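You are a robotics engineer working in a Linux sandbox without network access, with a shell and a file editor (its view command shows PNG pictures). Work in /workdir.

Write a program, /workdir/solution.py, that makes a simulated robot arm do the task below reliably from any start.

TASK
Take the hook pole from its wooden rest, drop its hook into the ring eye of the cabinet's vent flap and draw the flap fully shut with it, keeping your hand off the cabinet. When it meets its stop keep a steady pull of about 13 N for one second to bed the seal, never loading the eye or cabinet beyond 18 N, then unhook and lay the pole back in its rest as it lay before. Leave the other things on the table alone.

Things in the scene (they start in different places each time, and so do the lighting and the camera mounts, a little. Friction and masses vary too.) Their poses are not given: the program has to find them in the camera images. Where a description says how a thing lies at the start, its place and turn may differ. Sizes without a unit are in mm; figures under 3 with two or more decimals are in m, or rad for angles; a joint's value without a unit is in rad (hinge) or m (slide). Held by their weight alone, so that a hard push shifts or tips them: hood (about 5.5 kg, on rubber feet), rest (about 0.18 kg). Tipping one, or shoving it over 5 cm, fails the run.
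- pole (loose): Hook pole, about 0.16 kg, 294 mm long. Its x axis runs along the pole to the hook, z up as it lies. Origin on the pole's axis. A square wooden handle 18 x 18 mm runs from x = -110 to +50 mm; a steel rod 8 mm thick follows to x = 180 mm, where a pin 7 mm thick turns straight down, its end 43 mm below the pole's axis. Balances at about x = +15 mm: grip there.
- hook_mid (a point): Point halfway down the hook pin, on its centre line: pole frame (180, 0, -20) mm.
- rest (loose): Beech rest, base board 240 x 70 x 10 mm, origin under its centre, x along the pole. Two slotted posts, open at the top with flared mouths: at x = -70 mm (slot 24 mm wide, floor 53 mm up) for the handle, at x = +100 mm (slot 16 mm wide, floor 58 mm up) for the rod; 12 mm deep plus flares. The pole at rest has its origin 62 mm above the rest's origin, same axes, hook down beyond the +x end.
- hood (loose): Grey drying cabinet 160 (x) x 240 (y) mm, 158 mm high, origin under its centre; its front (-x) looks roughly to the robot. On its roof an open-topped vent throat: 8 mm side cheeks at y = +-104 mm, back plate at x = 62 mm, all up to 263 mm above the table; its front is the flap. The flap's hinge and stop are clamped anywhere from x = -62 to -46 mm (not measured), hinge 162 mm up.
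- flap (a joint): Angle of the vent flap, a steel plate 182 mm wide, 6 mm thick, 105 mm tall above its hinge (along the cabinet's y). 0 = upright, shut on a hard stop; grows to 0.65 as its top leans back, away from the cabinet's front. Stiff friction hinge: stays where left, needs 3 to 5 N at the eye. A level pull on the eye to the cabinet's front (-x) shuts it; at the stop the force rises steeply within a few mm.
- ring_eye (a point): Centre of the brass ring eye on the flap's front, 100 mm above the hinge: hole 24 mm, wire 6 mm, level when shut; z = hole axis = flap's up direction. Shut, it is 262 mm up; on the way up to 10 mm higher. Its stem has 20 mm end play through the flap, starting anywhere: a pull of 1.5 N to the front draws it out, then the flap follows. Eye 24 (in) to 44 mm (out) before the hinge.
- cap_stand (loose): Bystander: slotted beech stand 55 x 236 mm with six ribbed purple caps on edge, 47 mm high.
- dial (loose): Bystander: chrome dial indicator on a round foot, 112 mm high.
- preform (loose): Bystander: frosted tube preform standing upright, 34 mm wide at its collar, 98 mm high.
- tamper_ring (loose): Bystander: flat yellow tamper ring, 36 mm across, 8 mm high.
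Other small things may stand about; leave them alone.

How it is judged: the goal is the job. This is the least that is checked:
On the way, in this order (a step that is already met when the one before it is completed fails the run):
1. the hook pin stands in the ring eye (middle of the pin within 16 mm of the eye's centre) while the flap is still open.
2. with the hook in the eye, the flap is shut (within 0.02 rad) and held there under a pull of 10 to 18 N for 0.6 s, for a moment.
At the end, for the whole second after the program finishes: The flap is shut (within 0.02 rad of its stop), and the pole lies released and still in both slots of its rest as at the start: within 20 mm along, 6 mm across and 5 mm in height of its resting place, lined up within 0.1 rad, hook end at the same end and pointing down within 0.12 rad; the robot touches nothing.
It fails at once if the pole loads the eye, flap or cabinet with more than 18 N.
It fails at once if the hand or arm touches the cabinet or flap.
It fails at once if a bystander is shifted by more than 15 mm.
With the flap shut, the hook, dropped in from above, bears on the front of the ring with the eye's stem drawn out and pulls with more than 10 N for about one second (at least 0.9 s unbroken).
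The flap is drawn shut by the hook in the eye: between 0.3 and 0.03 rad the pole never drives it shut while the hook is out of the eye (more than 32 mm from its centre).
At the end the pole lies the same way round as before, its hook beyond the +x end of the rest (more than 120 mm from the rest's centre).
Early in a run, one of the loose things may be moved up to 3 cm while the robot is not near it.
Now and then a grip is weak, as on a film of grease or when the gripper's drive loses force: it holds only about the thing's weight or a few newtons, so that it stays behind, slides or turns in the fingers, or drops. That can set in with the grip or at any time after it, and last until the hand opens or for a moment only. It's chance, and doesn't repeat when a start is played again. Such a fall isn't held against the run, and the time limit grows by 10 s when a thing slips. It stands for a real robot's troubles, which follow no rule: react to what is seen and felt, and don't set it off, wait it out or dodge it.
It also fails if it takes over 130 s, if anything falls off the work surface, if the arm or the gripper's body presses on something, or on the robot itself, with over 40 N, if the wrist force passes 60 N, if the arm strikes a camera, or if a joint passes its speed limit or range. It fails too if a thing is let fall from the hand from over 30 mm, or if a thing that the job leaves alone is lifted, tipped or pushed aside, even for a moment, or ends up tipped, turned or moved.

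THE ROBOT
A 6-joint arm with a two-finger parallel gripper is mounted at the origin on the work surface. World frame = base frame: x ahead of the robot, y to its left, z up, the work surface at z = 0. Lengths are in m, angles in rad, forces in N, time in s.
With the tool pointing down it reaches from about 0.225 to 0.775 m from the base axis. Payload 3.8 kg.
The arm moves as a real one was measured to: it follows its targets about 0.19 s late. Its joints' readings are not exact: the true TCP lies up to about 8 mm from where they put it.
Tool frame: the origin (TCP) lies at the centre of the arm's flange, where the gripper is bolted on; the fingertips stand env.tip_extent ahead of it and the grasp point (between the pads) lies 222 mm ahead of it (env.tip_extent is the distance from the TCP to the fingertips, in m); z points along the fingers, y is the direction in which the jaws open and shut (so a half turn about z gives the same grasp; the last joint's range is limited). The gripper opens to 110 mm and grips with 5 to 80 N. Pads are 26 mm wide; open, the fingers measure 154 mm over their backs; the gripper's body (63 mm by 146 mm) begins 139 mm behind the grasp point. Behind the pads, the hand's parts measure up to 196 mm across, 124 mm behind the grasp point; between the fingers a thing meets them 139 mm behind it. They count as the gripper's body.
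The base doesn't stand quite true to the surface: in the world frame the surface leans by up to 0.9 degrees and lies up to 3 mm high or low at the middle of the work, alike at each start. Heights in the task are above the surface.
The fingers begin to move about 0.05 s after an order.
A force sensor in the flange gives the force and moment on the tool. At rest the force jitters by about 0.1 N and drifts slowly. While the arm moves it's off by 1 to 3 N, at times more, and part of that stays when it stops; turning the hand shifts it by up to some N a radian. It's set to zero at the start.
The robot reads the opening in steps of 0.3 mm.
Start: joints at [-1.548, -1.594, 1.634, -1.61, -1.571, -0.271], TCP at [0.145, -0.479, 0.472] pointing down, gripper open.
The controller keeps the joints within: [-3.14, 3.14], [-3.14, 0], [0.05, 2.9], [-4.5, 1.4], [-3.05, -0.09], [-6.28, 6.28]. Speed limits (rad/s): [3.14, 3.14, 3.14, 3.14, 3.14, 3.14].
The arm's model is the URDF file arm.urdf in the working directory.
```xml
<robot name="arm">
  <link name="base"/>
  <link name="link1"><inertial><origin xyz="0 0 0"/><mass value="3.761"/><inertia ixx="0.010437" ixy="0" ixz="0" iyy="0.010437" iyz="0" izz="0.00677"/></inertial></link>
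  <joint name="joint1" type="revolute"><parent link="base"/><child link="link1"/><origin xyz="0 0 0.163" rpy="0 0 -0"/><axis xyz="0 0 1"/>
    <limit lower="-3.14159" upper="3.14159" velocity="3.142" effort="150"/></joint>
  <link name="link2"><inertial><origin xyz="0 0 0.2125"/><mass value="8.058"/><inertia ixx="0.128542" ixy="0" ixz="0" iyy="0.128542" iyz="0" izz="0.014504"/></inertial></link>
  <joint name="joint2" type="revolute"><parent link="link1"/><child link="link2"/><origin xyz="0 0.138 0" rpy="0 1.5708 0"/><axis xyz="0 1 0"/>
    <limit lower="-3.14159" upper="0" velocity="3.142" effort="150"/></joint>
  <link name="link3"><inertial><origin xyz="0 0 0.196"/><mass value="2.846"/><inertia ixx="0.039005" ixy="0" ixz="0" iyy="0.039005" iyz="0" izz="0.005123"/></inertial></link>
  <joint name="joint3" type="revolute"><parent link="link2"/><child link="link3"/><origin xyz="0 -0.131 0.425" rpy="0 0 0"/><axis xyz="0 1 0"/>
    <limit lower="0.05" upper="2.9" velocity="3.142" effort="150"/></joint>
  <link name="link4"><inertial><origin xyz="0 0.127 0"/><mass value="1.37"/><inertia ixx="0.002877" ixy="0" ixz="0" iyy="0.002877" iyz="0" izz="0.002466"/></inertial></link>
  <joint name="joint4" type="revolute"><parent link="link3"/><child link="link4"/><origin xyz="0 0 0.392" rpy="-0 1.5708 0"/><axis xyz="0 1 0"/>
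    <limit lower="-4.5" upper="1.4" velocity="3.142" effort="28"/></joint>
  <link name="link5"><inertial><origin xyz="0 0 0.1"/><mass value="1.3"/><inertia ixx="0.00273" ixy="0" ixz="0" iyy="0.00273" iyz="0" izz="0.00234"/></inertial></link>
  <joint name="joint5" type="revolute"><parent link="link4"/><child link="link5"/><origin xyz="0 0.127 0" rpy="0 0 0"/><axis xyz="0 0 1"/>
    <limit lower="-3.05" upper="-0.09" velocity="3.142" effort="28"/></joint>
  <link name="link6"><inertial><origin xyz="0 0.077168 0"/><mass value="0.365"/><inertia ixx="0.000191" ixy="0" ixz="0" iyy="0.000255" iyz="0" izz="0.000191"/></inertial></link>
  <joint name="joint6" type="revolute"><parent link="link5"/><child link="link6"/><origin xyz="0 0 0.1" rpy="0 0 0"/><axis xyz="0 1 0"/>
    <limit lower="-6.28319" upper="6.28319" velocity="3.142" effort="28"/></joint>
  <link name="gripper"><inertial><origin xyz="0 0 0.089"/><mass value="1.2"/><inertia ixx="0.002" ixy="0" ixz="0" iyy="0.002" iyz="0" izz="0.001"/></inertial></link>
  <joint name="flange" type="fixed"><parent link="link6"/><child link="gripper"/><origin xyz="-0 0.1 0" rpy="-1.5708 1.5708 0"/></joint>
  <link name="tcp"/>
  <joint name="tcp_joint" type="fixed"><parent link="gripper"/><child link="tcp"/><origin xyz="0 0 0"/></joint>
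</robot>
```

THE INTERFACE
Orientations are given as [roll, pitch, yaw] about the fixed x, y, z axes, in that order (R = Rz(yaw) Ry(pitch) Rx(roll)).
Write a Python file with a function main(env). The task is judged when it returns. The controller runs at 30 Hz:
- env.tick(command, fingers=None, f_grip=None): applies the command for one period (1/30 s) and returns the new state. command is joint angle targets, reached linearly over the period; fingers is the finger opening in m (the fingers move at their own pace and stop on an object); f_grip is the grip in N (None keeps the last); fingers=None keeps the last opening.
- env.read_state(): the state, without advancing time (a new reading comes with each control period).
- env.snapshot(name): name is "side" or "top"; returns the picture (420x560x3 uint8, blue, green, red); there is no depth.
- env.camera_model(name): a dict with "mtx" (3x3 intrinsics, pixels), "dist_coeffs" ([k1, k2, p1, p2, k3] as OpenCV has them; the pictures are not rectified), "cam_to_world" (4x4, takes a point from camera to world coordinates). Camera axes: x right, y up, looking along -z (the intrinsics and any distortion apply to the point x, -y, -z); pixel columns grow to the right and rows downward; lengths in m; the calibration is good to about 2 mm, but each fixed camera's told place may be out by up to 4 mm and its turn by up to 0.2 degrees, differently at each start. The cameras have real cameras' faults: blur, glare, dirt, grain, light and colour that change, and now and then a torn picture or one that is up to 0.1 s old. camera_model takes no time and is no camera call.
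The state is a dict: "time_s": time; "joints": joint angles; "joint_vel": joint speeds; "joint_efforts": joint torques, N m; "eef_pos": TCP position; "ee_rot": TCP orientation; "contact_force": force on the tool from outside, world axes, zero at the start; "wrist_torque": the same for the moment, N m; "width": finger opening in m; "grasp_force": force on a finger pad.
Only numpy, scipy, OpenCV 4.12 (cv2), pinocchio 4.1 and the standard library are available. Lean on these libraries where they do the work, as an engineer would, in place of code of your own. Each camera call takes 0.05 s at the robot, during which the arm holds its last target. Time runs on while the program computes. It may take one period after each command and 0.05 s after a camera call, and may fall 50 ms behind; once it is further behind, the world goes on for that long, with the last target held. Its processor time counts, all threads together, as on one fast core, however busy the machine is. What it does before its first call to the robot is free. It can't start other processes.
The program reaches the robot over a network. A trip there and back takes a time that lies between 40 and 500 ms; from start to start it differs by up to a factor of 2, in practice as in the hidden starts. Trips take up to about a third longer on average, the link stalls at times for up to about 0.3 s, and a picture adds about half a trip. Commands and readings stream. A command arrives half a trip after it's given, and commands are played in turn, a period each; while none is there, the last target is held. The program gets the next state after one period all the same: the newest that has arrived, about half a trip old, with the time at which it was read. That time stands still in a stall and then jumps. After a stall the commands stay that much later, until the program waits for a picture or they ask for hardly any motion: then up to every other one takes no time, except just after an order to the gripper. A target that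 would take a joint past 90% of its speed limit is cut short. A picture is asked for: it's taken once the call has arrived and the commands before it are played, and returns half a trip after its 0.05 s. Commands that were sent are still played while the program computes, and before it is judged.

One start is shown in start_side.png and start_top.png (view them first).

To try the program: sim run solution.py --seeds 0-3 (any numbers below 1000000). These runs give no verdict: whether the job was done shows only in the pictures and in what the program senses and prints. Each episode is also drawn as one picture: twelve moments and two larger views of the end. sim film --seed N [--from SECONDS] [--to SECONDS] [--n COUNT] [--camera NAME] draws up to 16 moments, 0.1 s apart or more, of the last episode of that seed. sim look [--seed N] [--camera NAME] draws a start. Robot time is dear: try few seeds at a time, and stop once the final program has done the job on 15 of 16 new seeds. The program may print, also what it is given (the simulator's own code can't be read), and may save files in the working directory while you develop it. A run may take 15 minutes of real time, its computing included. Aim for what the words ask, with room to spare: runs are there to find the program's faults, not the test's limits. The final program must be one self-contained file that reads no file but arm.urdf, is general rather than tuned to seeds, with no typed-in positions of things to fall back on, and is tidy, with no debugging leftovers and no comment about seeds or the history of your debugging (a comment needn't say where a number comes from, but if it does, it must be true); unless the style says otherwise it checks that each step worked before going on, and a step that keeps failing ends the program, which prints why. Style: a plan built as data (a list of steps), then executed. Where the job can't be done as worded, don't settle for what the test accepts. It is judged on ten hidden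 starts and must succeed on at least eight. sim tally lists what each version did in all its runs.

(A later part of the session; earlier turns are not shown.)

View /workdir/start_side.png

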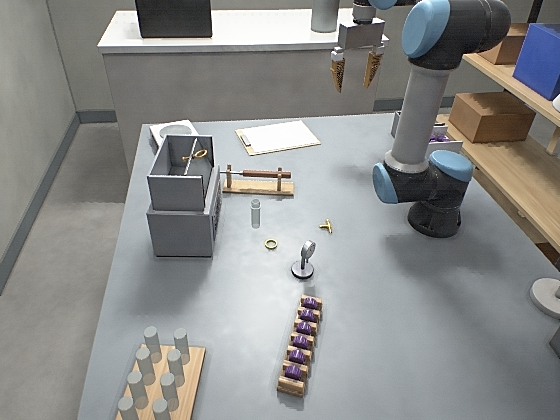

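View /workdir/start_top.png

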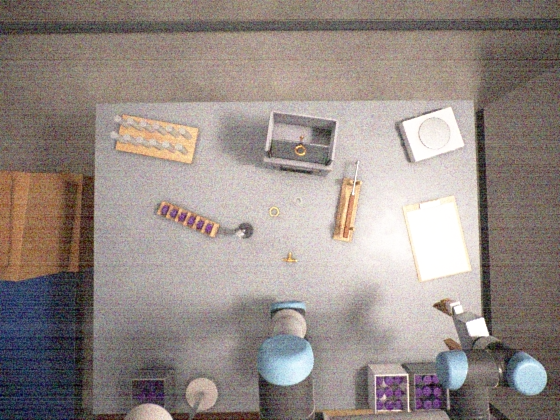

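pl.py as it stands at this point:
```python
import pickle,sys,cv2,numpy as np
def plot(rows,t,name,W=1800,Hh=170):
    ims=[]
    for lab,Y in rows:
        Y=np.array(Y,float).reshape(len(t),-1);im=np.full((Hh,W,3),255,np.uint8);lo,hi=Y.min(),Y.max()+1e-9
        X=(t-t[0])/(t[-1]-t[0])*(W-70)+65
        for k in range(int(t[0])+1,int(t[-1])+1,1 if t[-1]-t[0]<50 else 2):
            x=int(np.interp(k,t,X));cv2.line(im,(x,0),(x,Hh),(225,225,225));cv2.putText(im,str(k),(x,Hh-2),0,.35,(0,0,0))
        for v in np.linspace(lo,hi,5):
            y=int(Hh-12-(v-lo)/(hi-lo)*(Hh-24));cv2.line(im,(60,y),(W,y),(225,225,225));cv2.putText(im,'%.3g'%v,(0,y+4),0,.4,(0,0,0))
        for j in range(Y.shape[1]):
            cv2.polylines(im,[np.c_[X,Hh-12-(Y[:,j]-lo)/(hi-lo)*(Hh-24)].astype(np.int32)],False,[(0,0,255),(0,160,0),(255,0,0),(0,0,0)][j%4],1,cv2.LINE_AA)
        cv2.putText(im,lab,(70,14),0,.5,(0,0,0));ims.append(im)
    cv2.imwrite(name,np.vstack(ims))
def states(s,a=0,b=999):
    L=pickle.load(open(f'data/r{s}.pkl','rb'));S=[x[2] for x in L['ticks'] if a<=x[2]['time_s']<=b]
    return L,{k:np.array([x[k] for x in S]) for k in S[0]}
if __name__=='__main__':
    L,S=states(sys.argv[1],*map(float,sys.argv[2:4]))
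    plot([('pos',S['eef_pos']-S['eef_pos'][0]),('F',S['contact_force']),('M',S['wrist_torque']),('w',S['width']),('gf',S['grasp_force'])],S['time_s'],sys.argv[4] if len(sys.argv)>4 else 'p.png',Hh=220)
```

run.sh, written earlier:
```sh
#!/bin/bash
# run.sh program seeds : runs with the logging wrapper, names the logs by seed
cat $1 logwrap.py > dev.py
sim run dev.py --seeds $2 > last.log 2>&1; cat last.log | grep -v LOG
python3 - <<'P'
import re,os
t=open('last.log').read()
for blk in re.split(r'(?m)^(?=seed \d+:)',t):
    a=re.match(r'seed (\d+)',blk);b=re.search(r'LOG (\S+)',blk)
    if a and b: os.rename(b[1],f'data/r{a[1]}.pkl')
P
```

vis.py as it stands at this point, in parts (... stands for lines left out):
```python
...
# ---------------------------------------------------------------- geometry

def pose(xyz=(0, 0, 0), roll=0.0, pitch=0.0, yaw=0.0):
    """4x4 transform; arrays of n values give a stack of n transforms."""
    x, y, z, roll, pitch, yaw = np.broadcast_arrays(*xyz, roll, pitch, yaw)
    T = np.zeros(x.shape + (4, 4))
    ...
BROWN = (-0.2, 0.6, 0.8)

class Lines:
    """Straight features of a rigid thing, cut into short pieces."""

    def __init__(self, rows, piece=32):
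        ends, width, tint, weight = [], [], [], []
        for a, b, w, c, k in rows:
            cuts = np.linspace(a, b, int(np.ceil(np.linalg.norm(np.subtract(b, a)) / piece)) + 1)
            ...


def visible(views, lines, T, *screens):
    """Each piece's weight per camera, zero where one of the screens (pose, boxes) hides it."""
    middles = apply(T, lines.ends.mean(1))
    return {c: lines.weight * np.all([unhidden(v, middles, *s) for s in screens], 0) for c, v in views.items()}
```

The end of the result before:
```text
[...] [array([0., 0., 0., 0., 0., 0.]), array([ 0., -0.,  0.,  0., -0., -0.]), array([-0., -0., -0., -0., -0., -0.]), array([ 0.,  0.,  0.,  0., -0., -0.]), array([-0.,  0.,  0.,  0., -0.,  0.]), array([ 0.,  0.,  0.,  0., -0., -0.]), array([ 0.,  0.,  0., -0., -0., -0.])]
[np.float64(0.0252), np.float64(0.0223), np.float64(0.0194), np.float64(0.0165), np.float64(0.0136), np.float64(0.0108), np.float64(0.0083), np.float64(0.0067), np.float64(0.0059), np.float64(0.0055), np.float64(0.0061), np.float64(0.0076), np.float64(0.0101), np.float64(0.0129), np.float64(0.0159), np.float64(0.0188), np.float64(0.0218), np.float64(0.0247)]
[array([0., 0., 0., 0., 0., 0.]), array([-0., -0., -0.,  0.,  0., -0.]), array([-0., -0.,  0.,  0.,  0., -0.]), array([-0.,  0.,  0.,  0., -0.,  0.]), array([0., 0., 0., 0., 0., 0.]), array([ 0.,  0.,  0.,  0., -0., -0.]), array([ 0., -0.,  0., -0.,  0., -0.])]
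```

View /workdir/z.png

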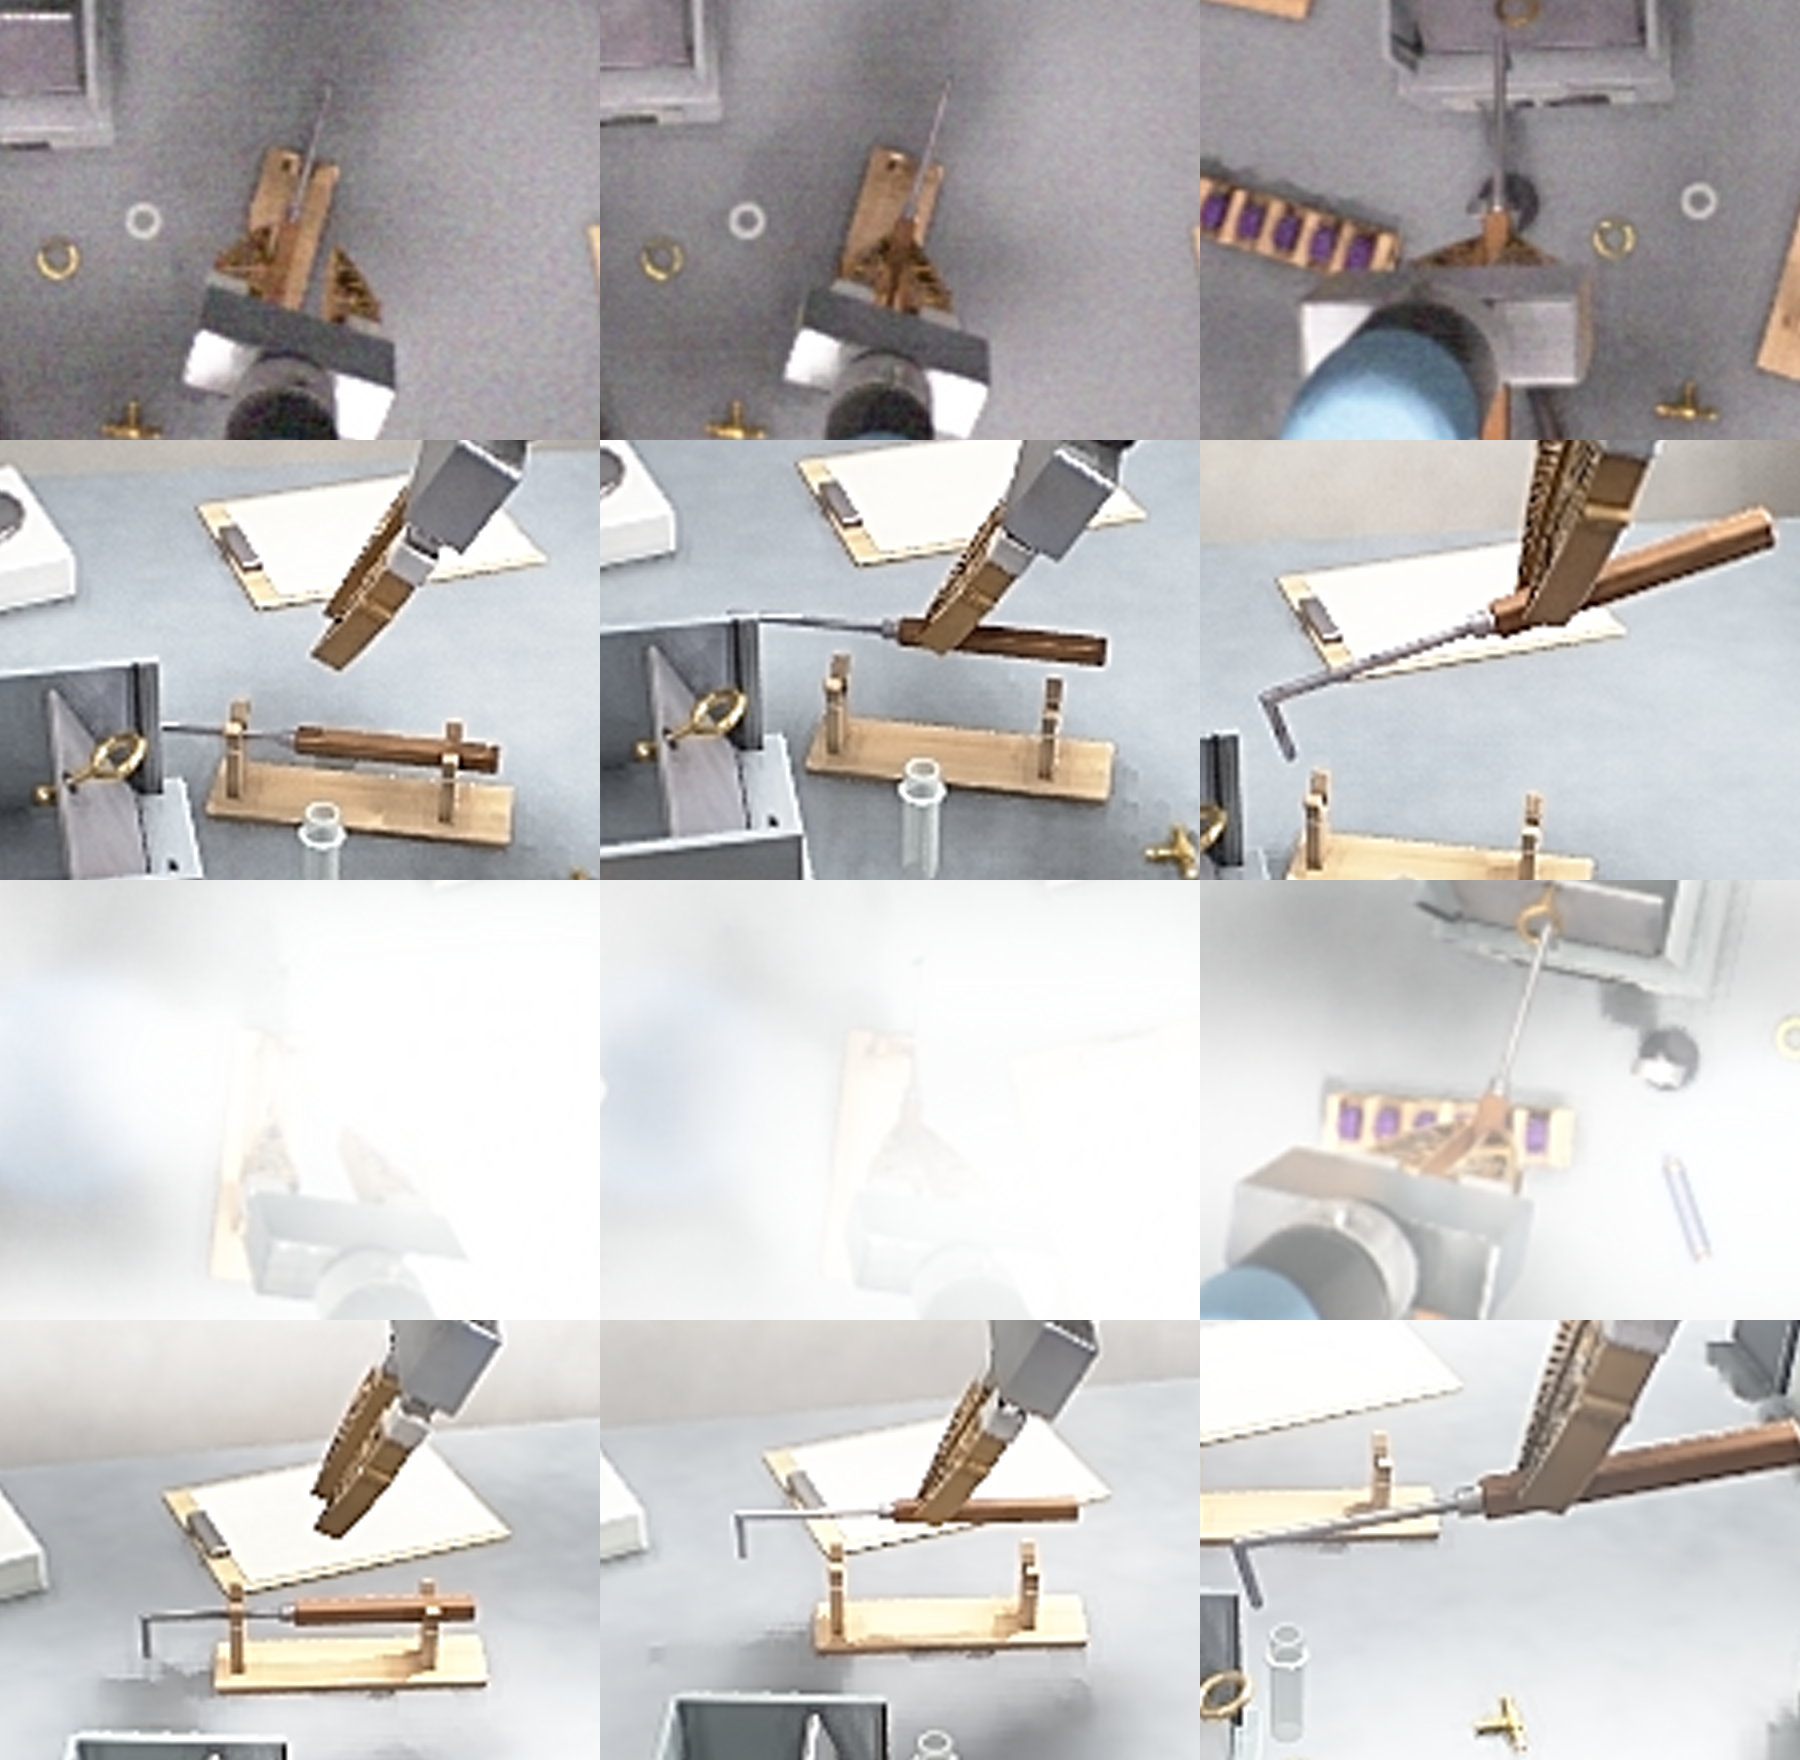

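```bash
cd /workdir; cat > solution.py <<'E'
"""Shut a cabinet's vent flap with a hook pole, then lay the pole back in its rest.

Things are found by fitting line models to the pictures of both cameras. The pole in the hand is
found the same way, so the errors of the cameras and of the arm cancel where hook meets eye.
The job is the list PLAN at the end of the file; main() works through it.
"""
from collections import deque, namedtuple

import cv2
import numpy as np
import pinocchio as pin
from scipy.optimize import differential_evolution
from scipy.spatial.transform import Rotation, Slerp

MM = 1e-3
DT = 1 / 30
CAMERAS = ("top", "side")


class Failed(Exception):
    """A step did not work."""


class Slipped(Failed):
    """The grip is weak, or the pole has moved in the fingers."""


class Dropped(Failed):
    """The pole is no longer in the fingers."""


# ------------------------------------------------------------------ geometry

inv = np.linalg.inv


def pose(xyz=(0, 0, 0), roll=0.0, pitch=0.0, yaw=0.0):
    """4x4 transform; arrays of n values give a stack of n transforms."""
    x, y, z, roll, pitch, yaw = np.broadcast_arrays(*xyz, roll, pitch, yaw)
    T = np.zeros(x.shape + (4, 4))
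    T[..., :3, :3] = Rotation.from_euler("xyz", np.stack([roll, pitch, yaw], -1)).as_matrix()
    T[..., :3, 3] = np.stack([x, y, z], -1)
    T[..., 3, 3] = 1
    return T


def flat(p):
    """Pose on the table from (x, y, yaw, ...)."""
    return pose((p[0], p[1], 0), yaw=p[2])


def raised(T, height):
    return pose((0, 0, height)) @ T


def angles(T):
    return Rotation.from_matrix(T[:3, :3]).as_euler("xyz")


def distance(A, B):
    return np.linalg.norm(A[:3, 3] - B[:3, 3])


def apply(T, points):
    origin = T[:3, 3] if T.ndim == 2 else T[:, None, :3, 3]
    return np.asarray(points) @ np.swapaxes(T[..., :3, :3], -1, -2) + origin


def flap_pose(hood, hinge, angle):
    return hood @ pose((hinge, 0, 0.162), pitch=angle)


def eye_pose(flap, stem):
    return flap @ pose((-stem, 0, 0.1))


POLE_IN_REST = pose((0, 0, 0.062))
HOOK = pose((0.18, 0, -0.02))
HANDLE_WIDTH = 0.018
HINGE_RANGE = (-0.062, -0.046)
STEM_RANGE = (0.024, 0.044)
EYE_HEIGHT = 0.265
EYE_PLAY = 0.0085  # from the eye's centre to the pin's, with the pin against the wire

# The hand frame lies at the grasp point and has the axes of the held pole. The gripper leans back
# in it, which keeps the wrist out of the top camera's view of the rod and the eye.
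GRIP = pose((0.015, 0, -0.004))
TCP_IN_HAND = pose(pitch=-0.5) @ pose((0, 0, 0.222), roll=np.pi, yaw=np.pi)


# ------------------------------------------------------------------ line models (mm)

# What sets a line off from its surroundings: weights of (brightness, warmth, redness).
ANY, BRIGHT, WARM, BRASS, BROWN = (0, 0, 0), (1, 0, 0), (0, 1, 0), (0.4, 1, 0), (-0.2, 0.6, 0.8)


class Lines:
    """Straight features of a rigid thing, cut into short pieces.

    A row is (from, to, width, tint, weight): an edge if its width is 0, else a stripe.
    """

    def __init__(self, rows, piece):
        pieces = []
        for a, b, *looks in rows:
            cuts = np.linspace(a, b, int(np.ceil(np.linalg.norm(np.subtract(b, a)) / piece)) + 1)
            pieces += [(ends, *looks) for ends in zip(cuts, cuts[1:])]
        ends, width, tint, self.weight = (np.array(column, float) for column in zip(*pieces))
        self.ends, self.width, self.tint = ends * MM, width * MM, tint.astype(np.float32)


def chain(corners, *looks):
    return [(a, b, *looks) for a, b in zip(corners, corners[1:])]


def rectangle(x, y, z):
    return [(x, y, z), (x, -y, z), (-x, -y, z), (-x, y, z), (x, y, z)]


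def rim(grow):
    x, y = 62 + grow, 104 + grow
    return [(-64, y, 263), (x, y, 263), (x, -y, 263), (-64, -y, 263)]


HOOD = Lines(chain(rim(0), 8, BRIGHT, 0.6) + chain(rim(4), 0, ANY, 0.6) + chain(rim(-4), 0, ANY, 0.6)
             + chain(rectangle(80, 120, 158), 0, ANY, 0.4)
             + [((x, y, 0), (x, y, 158), 0, ANY, 0.4) for x in (-80, 80) for y in (-120, 120)]
             + [((x, y, 158), (x, y, 263), 0, ANY, 0.4) for x in (-65, 66) for y in (-108, 108)], 45)
FLAP = Lines([((0, -85, 105), (0, -12, 105), 6, ANY, 1), ((0, 12, 105), (0, 85, 105), 6, ANY, 1),
              ((-3, -85, 0), (-3, 85, 0), 0, ANY, 0.5), ((-3, -91, 15), (-3, -91, 105), 0, ANY, 0.7)], 32)
EYE = Lines(chain([(15.3 * np.cos(a), 15.3 * np.sin(a), 0) for a in np.linspace(0, 2 * np.pi, 13)], 6, BRASS, 1)
            + [((18, 0, 0), (50, 0, 0), 6, BRASS, 1)], 16)
REST = Lines(chain(rectangle(120, 35, 8), 0, WARM, 1), 32)
POLE = Lines([((-110, 0, 0), (50, 0, 0), 20, BROWN, 1), ((58, 0, 0), (180, 0, 0), 8, ANY, 1),
              ((180, 0, -4), (180, 0, -43), 7, ANY, 1.5)]
             + [((x, -7, z), (x, 7, z), 0, ANY, 0.5) for x in (-110, 50) for z in (-4, 4)]
             + [((x, 0, -8), (x, 0, 8), 0, ANY, 1) for x in (-110, 50)], 21)

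# Boxes (low corner, high corner) that block the view; the gripper's are in the tool frame.
HOOD_BOXES = MM * np.array([[(-79, -119, 0), (79, 119, 157)], [(59, -107, 0), (65, 107, 262)],
                            [(-64, 101, 0), (65, 107, 262)], [(-64, -107, 0), (65, -101, 262)]])
GRIPPER_BOXES = MM * np.array([[(-16, -24, 180), (16, 24, 243)], [(-18, -55, 90), (18, 55, 180)],
                               [(-34, -78, 0), (34, 78, 100)], [(-60, -60, -160), (60, 60, 0)]])


# ------------------------------------------------------------------ pictures

class View:
    """A rectified picture as (log brightness, warmth, redness), with its projection."""

    def __init__(self, model, frames):
        self.K = np.asarray(model["mtx"], float)
        to_world = np.asarray(model["cam_to_world"], float)
        self.position = to_world[:3, 3]
        self.P = self.K @ np.diag([1.0, -1, -1]) @ inv(to_world)[:3]
        raw = np.mean(frames, 0, dtype=np.float32)
        maps = cv2.initUndistortRectifyMap(self.K, np.asarray(model["dist_coeffs"], float), None, self.K,
                                           raw.shape[1::-1], cv2.CV_32FC1)
        self.bgr = np.clip(cv2.remap(raw, *maps, cv2.INTER_CUBIC), 0, 255)
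        logs = np.log(cv2.GaussianBlur(self.bgr, (0, 0), 0.7) + 25)
        self.image = cv2.transform(logs, np.array([[1 / 3, 1 / 3, 1 / 3], [-1, 0, 1], [0, -1.5, 1.5]]))

    def project(self, points):
        h = points @ self.P[:, :3].T + self.P[:, 3]
        return h[..., :2] / h[..., 2:], h[..., 2]

    def warmth_plan(self, z, step):
        """Warmth laid onto the work area at height z: columns along x, rows along y."""
        H = self.P @ np.array([[step, 0, AREA_LOW[0]], [0, step, AREA_LOW[1]], [0, 0, z], [0, 0, 1]])
        return cv2.warpPerspective(self.image[..., 1], H, tuple((AREA_SIZE / step).astype(int)),
                                   flags=cv2.INTER_LINEAR | cv2.WARP_INVERSE_MAP, borderMode=cv2.BORDER_REPLICATE)

    def response(self, lines, T, shift=(0, 0), image=None):
        """How clearly each piece of the model shows, for each of the poses T."""
        image = self.image if image is None else image
        uv, depth = self.project(apply(T, lines.ends.reshape(-1, 3)))
        uv = (uv + np.expand_dims(shift, -2)).astype(np.float32)
        start, run = uv[:, 0::2], uv[:, 1::2] - uv[:, 0::2]
        length = np.linalg.norm(run, axis=-1) + 1e-6
        normal = run[..., ::-1] * np.float32([-1, 1]) / length[..., None]
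        reach = (1.1 + 0.55 * lines.width * self.K[0, 0] / depth[:, 0::2]).astype(np.float32)[..., None]

        def strip(offset):
            base = start + offset * normal
            return sum(cv2.remap(image, base + t * run, None, cv2.INTER_LINEAR, borderMode=cv2.BORDER_REPLICATE)
                       for t in (0.1, 0.3, 0.5, 0.7, 0.9)) / 5

        left, right, core = strip(reach), strip(-reach), np.maximum(reach - 2.4, 0)
        step = np.where((lines.width > 0)[:, None], strip(core) + strip(-core) - left - right, left - right) / 2
        contrast = np.where(lines.tint.any(1), (step * lines.tint).sum(-1), np.linalg.norm(step, axis=-1))
        return contrast / np.sqrt(np.abs(contrast) + 0.03) * np.minimum(length / 3, 1)

    def sees(self, points, T, boxes):
        """Which of the points are not hidden by the boxes of a thing at T."""
        p, camera = apply(inv(T), points)[:, None, None], apply(inv(T), self.position)
        t = (boxes - p) / (camera - p + 1e-12)
        return ~(np.maximum(t.min(2).max(-1), 0.004) < t.max(2).min(-1)).any(1)


AREA_LOW, AREA_SIZE = np.array([0.15, -0.7]), np.array([0.8, 1.3])


def visible(views, lines, T, screens):
    """Each piece's weight per camera, zero where one of the screens (pose, boxes) hides it."""
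    middles = apply(T, lines.ends.mean(1))
    return {c: lines.weight * np.all([v.sees(middles, *s) for s in screens], 0) for c, v in views.items()}


def total(*weights):
    return sum(w.sum() for per_camera in weights for w in per_camera.values())


def match(views, shift, lines, T, weight=None, empty=None):
    """How well a model fits both views at each of the poses T.

    shift (pixels) brings the side camera into agreement with the top one. Given views of the scene
    without the thing (empty), only lines that were not there before count.
    """
    score = 0
    for c, view in views.items():
        offset = shift if c == "side" else (0, 0)
        r = view.response(lines, T, offset)
        if empty:
            r = np.minimum(r, view.response(lines, T, offset, view.image - empty[c].image))
        score = score + r @ (weight[c] if weight else lines.weight)
    return score


def search(score, centre, reach, rounds, crowd=14):
    """The parameters within centre +- reach that score highest, and their score."""
    centre, reach = np.asarray(centre, float), np.asarray(reach, float)
    best = differential_evolution(lambda p: -score(p), list(zip(centre - reach, centre + reach)), x0=centre,
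                                  vectorized=True, updating="deferred", popsize=crowd, maxiter=rounds, tol=1e-4,
                                  mutation=(0.4, 0.8), recombination=0.85, polish=False, seed=0)
    return best.x, -best.fun


def best_of(score, candidates):
    return candidates[:, score(candidates).argmax()]


def grid(*axes):
    return np.array([g.ravel() for g in np.meshgrid(*axes)])


def around(centre, reach, step):
    return centre + step * np.arange(-round(reach / step), round(reach / step) + 1)


def peaks(score, count, spacing):
    score = score.copy()
    for _ in range(count):
        at = cv2.minMaxLoc(score)[3]
        yield at
        cv2.circle(score, at, spacing, -1e9, -1)


def mean_of(mask):
    return mask / mask.sum()


# ------------------------------------------------------------------ finding things

Rest = namedtuple("Rest", "place shift quality")
Cabinet = namedtuple("Cabinet", "place shift hinge angle stem eye quality")


def board_spots(view):
    """Likely (x, y, yaw) of a wooden board of the rest's size."""
    step = 5 * MM
    warmth = view.warmth_plan(0.01, step)
    y, x = np.mgrid[-30:31, -30:31] * step
    yaws = np.arange(0, np.pi, np.pi / 36)
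    maps = []
    for c, s in zip(np.cos(yaws), np.sin(yaws)):
        gap = np.maximum(abs(x * c + y * s) - 0.12, abs(y * c - x * s) - 0.035)
        maps.append(cv2.filter2D(warmth, -1, mean_of(gap < 0) - mean_of((gap > 0.004) & (gap < 0.02))))
    return [(*(AREA_LOW + np.array(at) * step), yaws[np.argmax([m[at[::-1]] for m in maps])])
            for at in peaks(np.max(maps, 0), 4, 20)]


def find_rest(views, screens=()):
    """The rest with the pole in it, from anywhere in the work area."""
    def score(p, views=views, weights=(None, None)):
        return (match(views, p[3:].T, REST, flat(p), weights[0])
                + match(views, p[3:].T, POLE, flat(p) @ POLE_IN_REST, weights[1]))

    top, shifts = {"top": views["top"]}, around(0, 6, 0.75)
    found = []
    for x, y, yaw in board_spots(views["top"]):
        yaws = np.r_[around(yaw, 0.06, 0.03), around(yaw - np.pi, 0.06, 0.03)]
        p = best_of(lambda p: score(p, top), grid(around(x, 0.009, 0.003), around(y, 0.009, 0.003), yaws, 0, 0))
        found.append(best_of(score, grid(*p[:3], shifts, shifts)))
    p = best_of(score, np.array(found).T)
    weights = visible(views, REST, flat(p), screens), visible(views, POLE, flat(p) @ POLE_IN_REST, screens)
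    p, s = search(lambda p: score(p, views, weights), p, [0.005, 0.005, 0.04, 2, 2], 30)
    return Rest(p[:3], p[3:], s / total(*weights))


def track_rest(views, rest, screens):
    """The rest's board, which may have been moved a few centimetres."""
    weight = visible(views, REST, flat(rest.place), screens)

    def score(p):
        return match(views, rest.shift, REST, flat(p), weight)

    x, y, yaw = rest.place
    p = best_of(score, grid(around(x, 0.036, 0.004), around(y, 0.036, 0.003), around(yaw, 0.2, 0.04)))
    p, s = search(score, p, [0.005, 0.004, 0.04], 15)
    moved = s > 1.15 * score(rest.place[:, None])[0]
    return Rest(p if moved else rest.place, rest.shift, s / total(weight))


def ring_spots(view):
    """Likely (x, y) of a brass ring at the eye's height."""
    step = 2 * MM
    warmth = view.warmth_plan(EYE_HEIGHT, step)
    y, x = np.mgrid[-13:14, -13:14] * step
    r, sector = np.hypot(x, y), np.arctan2(y, x) // (np.pi / 3) % 6
    wire, outside, hole = abs(r - 0.014) < 0.003, abs(r - 0.023) < 0.003, r < 0.006
    arcs = [cv2.filter2D(warmth, -1, mean_of(wire & (sector == k)) - 0.7 * mean_of(outside & (sector == k))
                         - 0.3 * mean_of(hole)) for k in range(6)]
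    return [AREA_LOW + np.array(at) * step for at in peaks(np.sort(arcs, 0)[:3].mean(0), 6, 15)]


def find_cabinet(views, shift):
    """The cabinet from anywhere in the work area: its outline is tried around each ring-like spot."""
    behind, turn = grid(np.arange(-0.005, 0.08, 0.004), np.arange(-1.1, 1.1, 0.04))
    places = []
    for x, y in ring_spots(views["top"]):
        yaw = np.arctan2(y, x) + turn
        places.append([x + behind * np.cos(yaw), y + behind * np.sin(yaw), yaw])
    return fit_cabinet(views, best_of(lambda p: match(views, shift, HOOD, flat(p)), np.hstack(places)), shift)


def fit_cabinet(views, place, shift, screens=()):
    """Cabinet, flap and eye, given about where the cabinet stands."""
    screens = [(flat(place), HOOD_BOXES), *screens]
    hood_weight = visible(views, HOOD, flat(place), screens)
    flap_weight = visible(views, FLAP, flap_pose(flat(place), np.mean(HINGE_RANGE), 0.3), screens)

    def hood_score(p):
        return match(views, p[3:5].T, HOOD, flat(p), hood_weight)

    def flap_score(p):
        flap = flap_pose(flat(p), p[5], p[6])
        return match(views, p[3:5].T, FLAP, flap, flap_weight) + match(views, p[3:5].T, EYE, eye_pose(flap, p[7]))

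    p, _ = search(hood_score, [*place, *shift], [0.007, 0.007, 0.06, 2, 2], 25)
    p = best_of(flap_score, grid(*p, np.linspace(*HINGE_RANGE, 5), np.arange(0, 0.68, 0.03),
                                 np.linspace(*STEM_RANGE, 6)))
    p, s = search(lambda p: hood_score(p) + flap_score(p), p,
                  [0.003, 0.003, 0.025, 1.2, 1.2, 0.006, 0.06, 0.005], 40, 8)
    eye = eye_pose(flap_pose(flat(p), p[5], p[6]), p[7])
    nudge, e = search(lambda d: match(views, p[3:5], EYE, pose(d) @ eye), np.zeros(3), [0.004] * 3, 15)
    quality = min(s / total(hood_weight, flap_weight), e / (2 * EYE.weight.sum()))
    return Cabinet(p[:3], p[3:5], *p[5:], pose(nudge) @ eye, quality)


def fit_pole(views, shift, expected, screens, aside, empty=None):
    """The pole near where it is expected, and the quality of the fit.

    It may have slid along or across its axis and turned about the jaws' axis; sideways it is
    within about `aside` of where it is expected.
    """
    def placed(p):
        return expected @ GRIP @ pose(p[:3], pitch=p[3], yaw=p[4]) @ inv(GRIP)

    def score(p):
        prior = (p[1] / aside) ** 2 + (p[4] / 0.012) ** 2
        return match(views, shift, POLE, placed(p), weight, empty) - 0.1 * prior

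    weight = visible(views, POLE, expected, screens)
    p, s = search(score, np.zeros(5), [0.016, 2.5 * aside, 0.014, 0.06, 0.025], 35)
    side = {"side": views["side"]}
    far = best_of(lambda p: match(side, shift, POLE, placed(p), weight, empty),
                  grid(around(0, 0.06, 0.012), 0, around(0, 0.024, 0.004), around(0, 0.8, 0.04), 0))
    far, far_score = search(score, far, [0.016, 2.5 * aside, 0.008, 0.06, 0.025], 35)
    return placed(far if far_score > s else p), max(s, far_score) / total(weight)


# ------------------------------------------------------------------ the arm

GRIP_FORCE = 70.0
OPEN = 0.056


class Arm:
    """Moves the hand frame along straight lines and keeps the latest readings."""

    def __init__(self, env):
        self.env = env
        self.model = pin.buildModelFromUrdf("arm.urdf")
        self.data = self.model.createData()
        self.tcp = self.model.getFrameId("tcp")
        self.state = env.read_state()
        self.q = np.array(self.state["joints"])
        self.goal = self.hand_at(self.q)
        self.wrenches = deque(maxlen=8)
        self.zero = np.zeros(6)
        self.holding = False

    def hand_at(self, q):
        pin.framesForwardKinematics(self.model, self.data, np.asarray(q))
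        return self.data.oMf[self.tcp].homogeneous @ inv(TCP_IN_HAND)

    @property
    def hand(self):
        """Where the hand was at the latest reading."""
        return self.hand_at(self.state["joints"])

    def solve(self, hand):
        target, q = pin.SE3(hand @ TCP_IN_HAND), self.q.copy()
        for _ in range(20):
            J = pin.computeFrameJacobian(self.model, self.data, q, self.tcp)
            pin.framesForwardKinematics(self.model, self.data, q)
            error = pin.log6(self.data.oMf[self.tcp].actInv(target)).vector
            if np.linalg.norm(error) < 1e-6:
                if np.all((q > self.model.lowerPositionLimit) & (q < self.model.upperPositionLimit)):
                    return q
                break
            q += np.linalg.solve(J.T @ J + 1e-6 * np.eye(6), J.T @ error)
        raise Failed("the hand cannot reach its goal")

    def tick(self, hand=None, **gripper):
        if hand is not None:
            self.q, self.goal = self.solve(hand), hand
        self.state = self.env.tick(self.q, **gripper)
        self.wrenches.append(np.r_[self.state["contact_force"], self.state["wrist_torque"]])
        if self.holding and self.state["width"] < HANDLE_WIDTH / 3:
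            self.holding = False
            raise Dropped("the fingers have closed on nothing")

    def wait(self, seconds, **gripper):
        for _ in range(round(seconds / DT)):
            self.tick(**gripper)

    def wait_for(self, done, seconds, **gripper):
        for _ in range(round(seconds / DT)):
            self.tick(**gripper)
            if done():
                return True
        return False

    def settle(self):
        """Wait until the readings show the arm at its goal."""
        self.wait_for(lambda: distance(self.hand, self.goal) < 0.3 * MM, 1.5)

    def tare(self):
        self.settle()
        self.wait(self.wrenches.maxlen * DT)
        self.zero = np.mean(self.wrenches, 0)

    def load(self, samples=3):
        """Force and moment on the tool since the last tare."""
        wrench = np.mean(list(self.wrenches)[-samples:], 0) - self.zero
        return wrench[:3], wrench[3:]

    def move(self, hand, speed=0.25, stop=None, **gripper):
        """Go to a pose at this mean speed. If stop() turns true, go back to where it did and return False."""
        start = self.goal
        turn = Rotation.from_matrix([start[:3, :3], hand[:3, :3]])
        seconds = max(distance(start, hand) / speed, (turn[0].inv() * turn[1]).magnitude() / 0.7)
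        u = np.linspace(0, 1, int(seconds / DT) + 9)[1:]
        u = u if speed <= 0.015 else u * u * (3 - 2 * u)
        path = pose(start[:3, 3:] + np.outer(hand[:3, 3] - start[:3, 3], u))
        path[:, :3, :3] = Slerp([0, 1], turn)(u).as_matrix()
        for T in path:
            self.tick(T, **gripper)
            while stop and not stop() and distance(self.hand, self.goal) > max(speed * 0.9, MM) * (1 + (speed > 0.015)):
                self.tick()  # the link has stalled: don't run on blind
            if stop and stop():
                self.move(self.hand, 0.05)
                return False
        return True

    def look(self, frames=1, cameras=CAMERAS):
        self.wait(0.4)
        views = {c: View(self.env.camera_model(c), [self.env.snapshot(c) for _ in range(frames)]) for c in cameras}
        self.tick()
        return views


# ------------------------------------------------------------------ the steps

CLEAR = 0.12  # least quality of a fit that is believed
CARRY_HEIGHT = 0.34
SEAL_PULL = 13.0


class Job:
    """What is known about the scene, and the steps that act on it."""

    def __init__(self, env):
        self.arm = Arm(env)
        self.rest = self.cabinet = self.empty = None
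        self.lying = None  # the pole in its rest, as the cameras see it
        self.held = None  # the pole as the cameras see it, relative to the hand as the joints put it
        self.held_at_rest = None
        self.hooked = self.sealed = False

    def screens(self):
        return [(self.arm.goal @ TCP_IN_HAND, GRIPPER_BOXES), (flat(self.cabinet.place), HOOD_BOXES)]

    def bring_pole(self, T, *args, **kwargs):
        return self.arm.move(T @ inv(self.held), *args, **kwargs)

    def measure_held(self, views, shift, aside, empty=None):
        """Find the pole in the hand; returns how far it has slid and turned from what was believed."""
        pole, quality = fit_pole(views, shift, self.arm.goal @ self.held, self.screens(), aside, empty)
        held = inv(self.arm.goal) @ pole
        change = inv(self.held @ GRIP) @ held @ GRIP
        print("  held", (change[:3, 3] * 1e3).round(1), angles(change).round(3), round(quality, 2))
        NOTE("held", pole, shift)
        if quality < CLEAR:
            raise Failed("cannot make out the pole in the hand")
        self.held = held
        return change[:3, 3], angles(change)[1]

    def survey(self):
        views = self.empty = self.arm.look(2)
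        self.rest = find_rest(views)
        self.cabinet = find_cabinet(views, self.rest.shift)
        print("  ", self.rest, self.cabinet[:5], self.cabinet.quality)
        if min(self.rest.quality, self.cabinet.quality) < CLEAR:
            raise Failed("cannot make out the rest or the cabinet")
        self.lying = flat(self.rest.place) @ POLE_IN_REST

    def approach(self):
        self.arm.move(raised(self.lying @ GRIP, 0.1), fingers=OPEN)
        views = self.arm.look()
        self.rest = track_rest(views, self.rest, self.screens())
        seat = flat(self.rest.place) @ POLE_IN_REST
        pole, quality = fit_pole(views, self.rest.shift, seat, self.screens(), 1 * MM)
        off = inv(seat) @ pole
        print("  ", self.rest, (off[:3, 3] * 1e3).round(1), angles(off).round(3), quality)
        if min(quality, self.rest.quality) < CLEAR:
            raise Failed("cannot make out the pole in its rest")
        self.lying = seat @ pose((off[0, 3], 0, 0))

    def grip(self):
        """Close slowly until one finger touches, centre the hand on the handle, then grip."""
        arm, hand = self.arm, self.lying @ GRIP
        arm.move(raised(hand, 0.04), fingers=OPEN)
        arm.move(hand, 0.06)
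        arm.tare()
        for width in np.arange(0.046, 0.012, -0.014 * DT):
            arm.tick(fingers=width, f_grip=5)
            push = -arm.load(2)[1] @ (hand @ TCP_IN_HAND)[:3, 0]
            if abs(push) > 0.05 or arm.state["grasp_force"] > 2:
                break
        offset = np.sign(push) * max(arm.state["width"] - HANDLE_WIDTH, 0) / 2
        print("  touch", round(push, 3), round(offset * 1e3, 1), arm.state["grasp_force"])
        arm.move(hand @ pose((0, -offset, 0)), 0.05, fingers=HANDLE_WIDTH + 0.004)
        arm.wait(0.2)
        arm.wait(0.2, fingers=0.0, f_grip=10)
        arm.wait_for(lambda: arm.state["grasp_force"] > GRIP_FORCE / 2, 1.2, f_grip=GRIP_FORCE)
        if not 0.012 < arm.state["width"] < 0.022:
            arm.wait(0.5, fingers=OPEN)
            raise Failed("the handle is not between the fingers")
        arm.holding = True
        self.held = self.held_at_rest = inv(arm.goal) @ self.lying

    def lift(self):
        self.arm.move(raised(self.arm.goal, 0.05), 0.05)
        slide, turn = self.measure_held(self.arm.look(), self.rest.shift, 0.5 * MM)
        self.held_at_rest = self.held

    def hook_at(self, point):
        """Pole pose with the middle of the pin at this point, tilted part way towards the eye's axis."""
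        return pose(point, pitch=self.tilt, yaw=self.cabinet.place[2]) @ inv(HOOK)

    def carry_to_eye(self):
        self.tilt = 0.4 * self.cabinet.angle
        self.arm.move(raised(self.arm.goal, CARRY_HEIGHT - self.arm.goal[2, 3]))
        self.bring_pole(self.hook_at(self.cabinet.eye[:3, 3] + flat(self.cabinet.place)[:3, :3] @ (-0.06, 0, 0.05)))

    def aim(self):
        views = self.arm.look(2)
        old = self.cabinet
        self.cabinet = fit_cabinet(views, old.place, old.shift, self.screens()[:1])
        if self.cabinet.quality < 0.8 * old.quality:
            self.cabinet = max(self.cabinet, find_cabinet(views, old.shift), key=lambda c: c.quality)
        print("  ", self.cabinet[:5], self.cabinet.quality, ((self.cabinet.eye - old.eye)[:3, 3] * 1e3).round(1))
        NOTE("cab", self.cabinet.eye, self.cabinet.shift)
        if self.cabinet.quality < CLEAR:
            raise Failed("cannot make out the eye")
        self.measure_held(views, self.cabinet.shift, 6 * MM, self.empty)

    def hook(self):
        arm, seated = self.arm, self.hook_at(self.cabinet.eye[:3, 3])
        self.bring_pole(seated @ pose((0, 0, 0.036)), 0.08)
        arm.tare()
        self.hooked = True

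        def touched():
            return np.linalg.norm(arm.load()[1]) > 0.35

        if not self.bring_pole(seated, 0.012, touched):
            print("  touched", arm.load())
            raise Failed("the pin has landed on the ring")

    def pin_path(self, angle, stem):
        """Where the pin bears on the front of the eye."""
        c = self.cabinet
        hood = flat(c.place)
        nudge = c.eye - eye_pose(flap_pose(hood, c.hinge, c.angle), c.stem)
        return self.hook_at((eye_pose(flap_pose(hood, c.hinge, angle), stem + EYE_PLAY) + nudge)[:3, 3])

    def pull(self, samples=3):
        return self.arm.load(samples)[0] @ flat(self.cabinet.place)[:3, 0]

    def draw(self):
        c = self.cabinet
        for angle in np.linspace(c.angle, 0.1, 3):
            if not self.bring_pole(self.pin_path(angle, STEM_RANGE[1]), 0.015, lambda: self.pull() > 9):
                break
            print("  pull", round(self.pull(), 1))

    def seal(self):
        arm, front = self.arm, -flat(self.cabinet.place)[:3, 0]
        stop = self.pin_path(0, STEM_RANGE[1]) @ inv(self.held)
        if arm.move(pose(front * 0.012) @ stop, 0.002, lambda: self.pull() > 8):
            raise Slipped("no stop felt")
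        print("  stop at", round((arm.goal - stop)[:3, 3] @ front * 1e3, 1))
        arm.move(pose(-front * 0.004) @ arm.goal, 0.02)
        arm.tare()
        steady = 0
        for _ in range(600):
            error = SEAL_PULL - self.pull()
            arm.tick(pose(front * error * 0.1 * MM * DT) @ arm.goal)
            steady = steady + 1 if abs(error) < 1.5 else 0
            if steady > 35:
                self.sealed = True
                return
        raise Failed("no steady pull")

    def unhook(self):
        arm = self.arm
        arm.move(pose(flat(self.cabinet.place)[:3, 0] * 0.008) @ arm.goal, 0.015)
        arm.move(arm.goal @ self.held @ pose((0, 0, 0.05)) @ inv(self.held), 0.04)
        self.hooked = False
        views = arm.look()
        print("  ", fit_cabinet(views, self.cabinet.place, self.cabinet.shift, self.screens()[:1])[:5])
        self.measure_held(views, self.cabinet.shift, 2 * MM, self.empty)

    def carry_back(self):
        self.held = self.held_at_rest
        seat = flat(self.rest.place) @ POLE_IN_REST
        self.bring_pole(raised(seat, CARRY_HEIGHT - seat[2, 3]))
        self.bring_pole(raised(seat, 0.05))

    def lay_down(self):
        arm = self.arm
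        self.measure_held(arm.look(), self.rest.shift, 0.5 * MM)
        seat = flat(self.rest.place) @ POLE_IN_REST
        self.bring_pole(raised(seat, 0.03), 0.05)
        arm.tare()
        self.bring_pole(raised(seat, -0.004), 0.012, lambda: np.linalg.norm(arm.load()[1]) > 0.3)
        print("  laid", ((arm.goal @ self.held - seat)[:3, 3] * 1e3).round(1), arm.load())

    def release(self):
        self.arm.holding = False
        self.arm.wait(0.6, fingers=OPEN)
        self.arm.move(raised(self.arm.goal, 0.12), 0.12)
        views = self.arm.look()
        seat = flat(self.rest.place) @ POLE_IN_REST
        pole, quality = fit_pole(views, self.rest.shift, seat, self.screens(), 3 * MM)
        off = inv(seat) @ pole
        print("  end", (off[:3, 3] * 1e3).round(1), angles(off).round(3), quality)


def main(env):
    np.set_printoptions(precision=3, suppress=True, linewidth=200)
    job = Job(env)
    for step in "survey approach grip lift carry_to_eye aim hook draw seal unhook carry_back lay_down release".split():
        print(f"{job.arm.state['time_s']:.1f} {step}")
        getattr(job, step)()
E
./run.sh solution.py 2,4; python3 pl.py 2 20 99 p.png
```

View /workdir/p.png

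```text
seed 2: ran (62.68 s, 3.41 s of it while the program computed)
  peaks (forces smoothed over 0.04 s; joint_speed as a share of its limit): {'wrist_N': 42.53, 'joint_speed': 0.29}
  printed:
    0.0 survey
       Rest(place=array([ 0.47 , -0.206, -0.03 ]), shift=array([-0.354,  2.68 ]), quality=np.float64(0.27309452858888866)) (array([ 0.619,  0.11 , -0.049]), array([-0.529,  1.939]), np.float64(-0.05355998965684669), np.float64(0.39262731278443064), np.float64(0.03736658108741397)) 0.368504885584116
    2.2 approach
       Rest(place=array([ 0.47 , -0.206, -0.03 ]), shift=array([-0.354,  2.68 ]), quality=np.float64(0.26200082638989325)) [0.2 0.2 2.4] [-0.    -0.008  0.002] 0.44674263065161707
    6.9 grip
      touch 0.075 2.2 0.18334769178181887
    12.8 lift
      held [-2.2 -0.2  6.3] [ 0.    -0.026 -0.016] 0.43
    15.4 carry_to_eye
    18.4 aim
       (array([ 0.618,  0.12 , -0.043]), array([-0.895,  2.17 ]), np.float64(-0.042769383832653114), np.float64(0.45007571228875587), np.float64(0.039474991184919136)) 0.31412508123693006 [14.3 10.2  0.6]
      held [-3.5  0.4 -7. ] [0.    0.016 0.003] 0.48
    20.8 hook
    27.0 draw
      pull 1.0
      pull 4.2
      pull 4.9
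    31.3 seal
      stop at -3.1
    44.3 unhook
       (array([ 0.619,  0.121, -0.065]), array([-0.303,  2.128]), np.float64(-0.049299874596932705), np.float64(0.09748607476016563), np.float64(0.04279437777967262))
      held [-0.1  0.  -0.2] [-0.    -0.003  0.001] 0.49
    48.0 carry_back
    51.5 lay_down
      held [ 0.4 -0.1 -0.4] [ 0.     0.012 -0.009] 0.45
      laid [ 0.1 -0.   6.8] (array([-6.05 ,  2.947, 30.574]), array([ 0.709, -3.366,  0.349]))
    57.8 release
      end [ 0.8 -0.8  5.2] [ 0.     0.006 -0.006] 0.4615660524718715
seed 4: ran (60.22 s, 3.28 s of it while the program computed)
  peaks (forces smoothed over 0.04 s; joint_speed as a share of its limit): {'wrist_N': 13.21, 'joint_speed': 0.43}
  printed:
    0.0 survey
       Rest(place=array([ 0.443, -0.3  ,  0.103]), shift=array([-1.322,  2.837]), quality=np.float64(0.31138954471883384)) (array([ 0.714,  0.01 , -0.453]), array([-1.267,  1.532]), np.float64(-0.05238041932545245), np.float64(0.47757687087179806), np.float64(0.025522033316627616)) 0.2314655700964587
    2.2 approach
       Rest(place=array([ 0.443, -0.3  ,  0.103]), shift=array([-1.322,  2.837]), quality=np.float64(0.2735408774098834)) [ 0.5 -0.1  3. ] [0.    0.008 0.001] 0.3896419578910057
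    7.0 grip
      touch 0.077 2.2 0.10844506323337555
    12.7 lift
      held [-0.4 -0.3  4.8] [ 0.     0.    -0.015] 0.4
    15.3 carry_to_eye
    18.6 aim
       (array([ 0.714,  0.009, -0.442]), array([-2.05 ,  1.619]), np.float64(-0.0400578935435747), np.float64(0.6000368062477961), np.float64(0.031798771231181126)) 0.22304271866700479 [17.3 -8.3 -1. ]
      held [ 1.1 -2.6 -8. ] [ 0.    -0.002 -0.004] 0.45
    20.8 hook
    27.2 draw
      pull 2.2
      pull 4.2
      pull 4.5
    33.1 seal
      stop at -9.4
    42.9 unhook
       (array([ 0.711,  0.011, -0.43 ]), array([-3.272,  1.525]), np.float64(-0.04748687513226399), np.float64(-0.024782013666745588), np.float64(0.023804234505175298))
      held [-0.9  0.3 -0.2] [0.    0.003 0.001] 0.47
    46.5 carry_back
    50.3 lay_down
      held [ 0.6 -0.2 -0.7] [-0.     0.01  -0.011] 0.42
      laid [ 0.  -0.  15.3] (array([ 0.09 ,  0.403, -0.389]), array([0.034, 0.014, 0.   ]))
    55.4 release
      end [-0.2 -1.7  4.2] [-0.     0.013  0.   ] 0.4000668913979821
seed 2 drawn, picture: /workdir/pics/film_18_2.png
seed 4 drawn, picture: /workdir/pics/film_18_4.png
2 run
```

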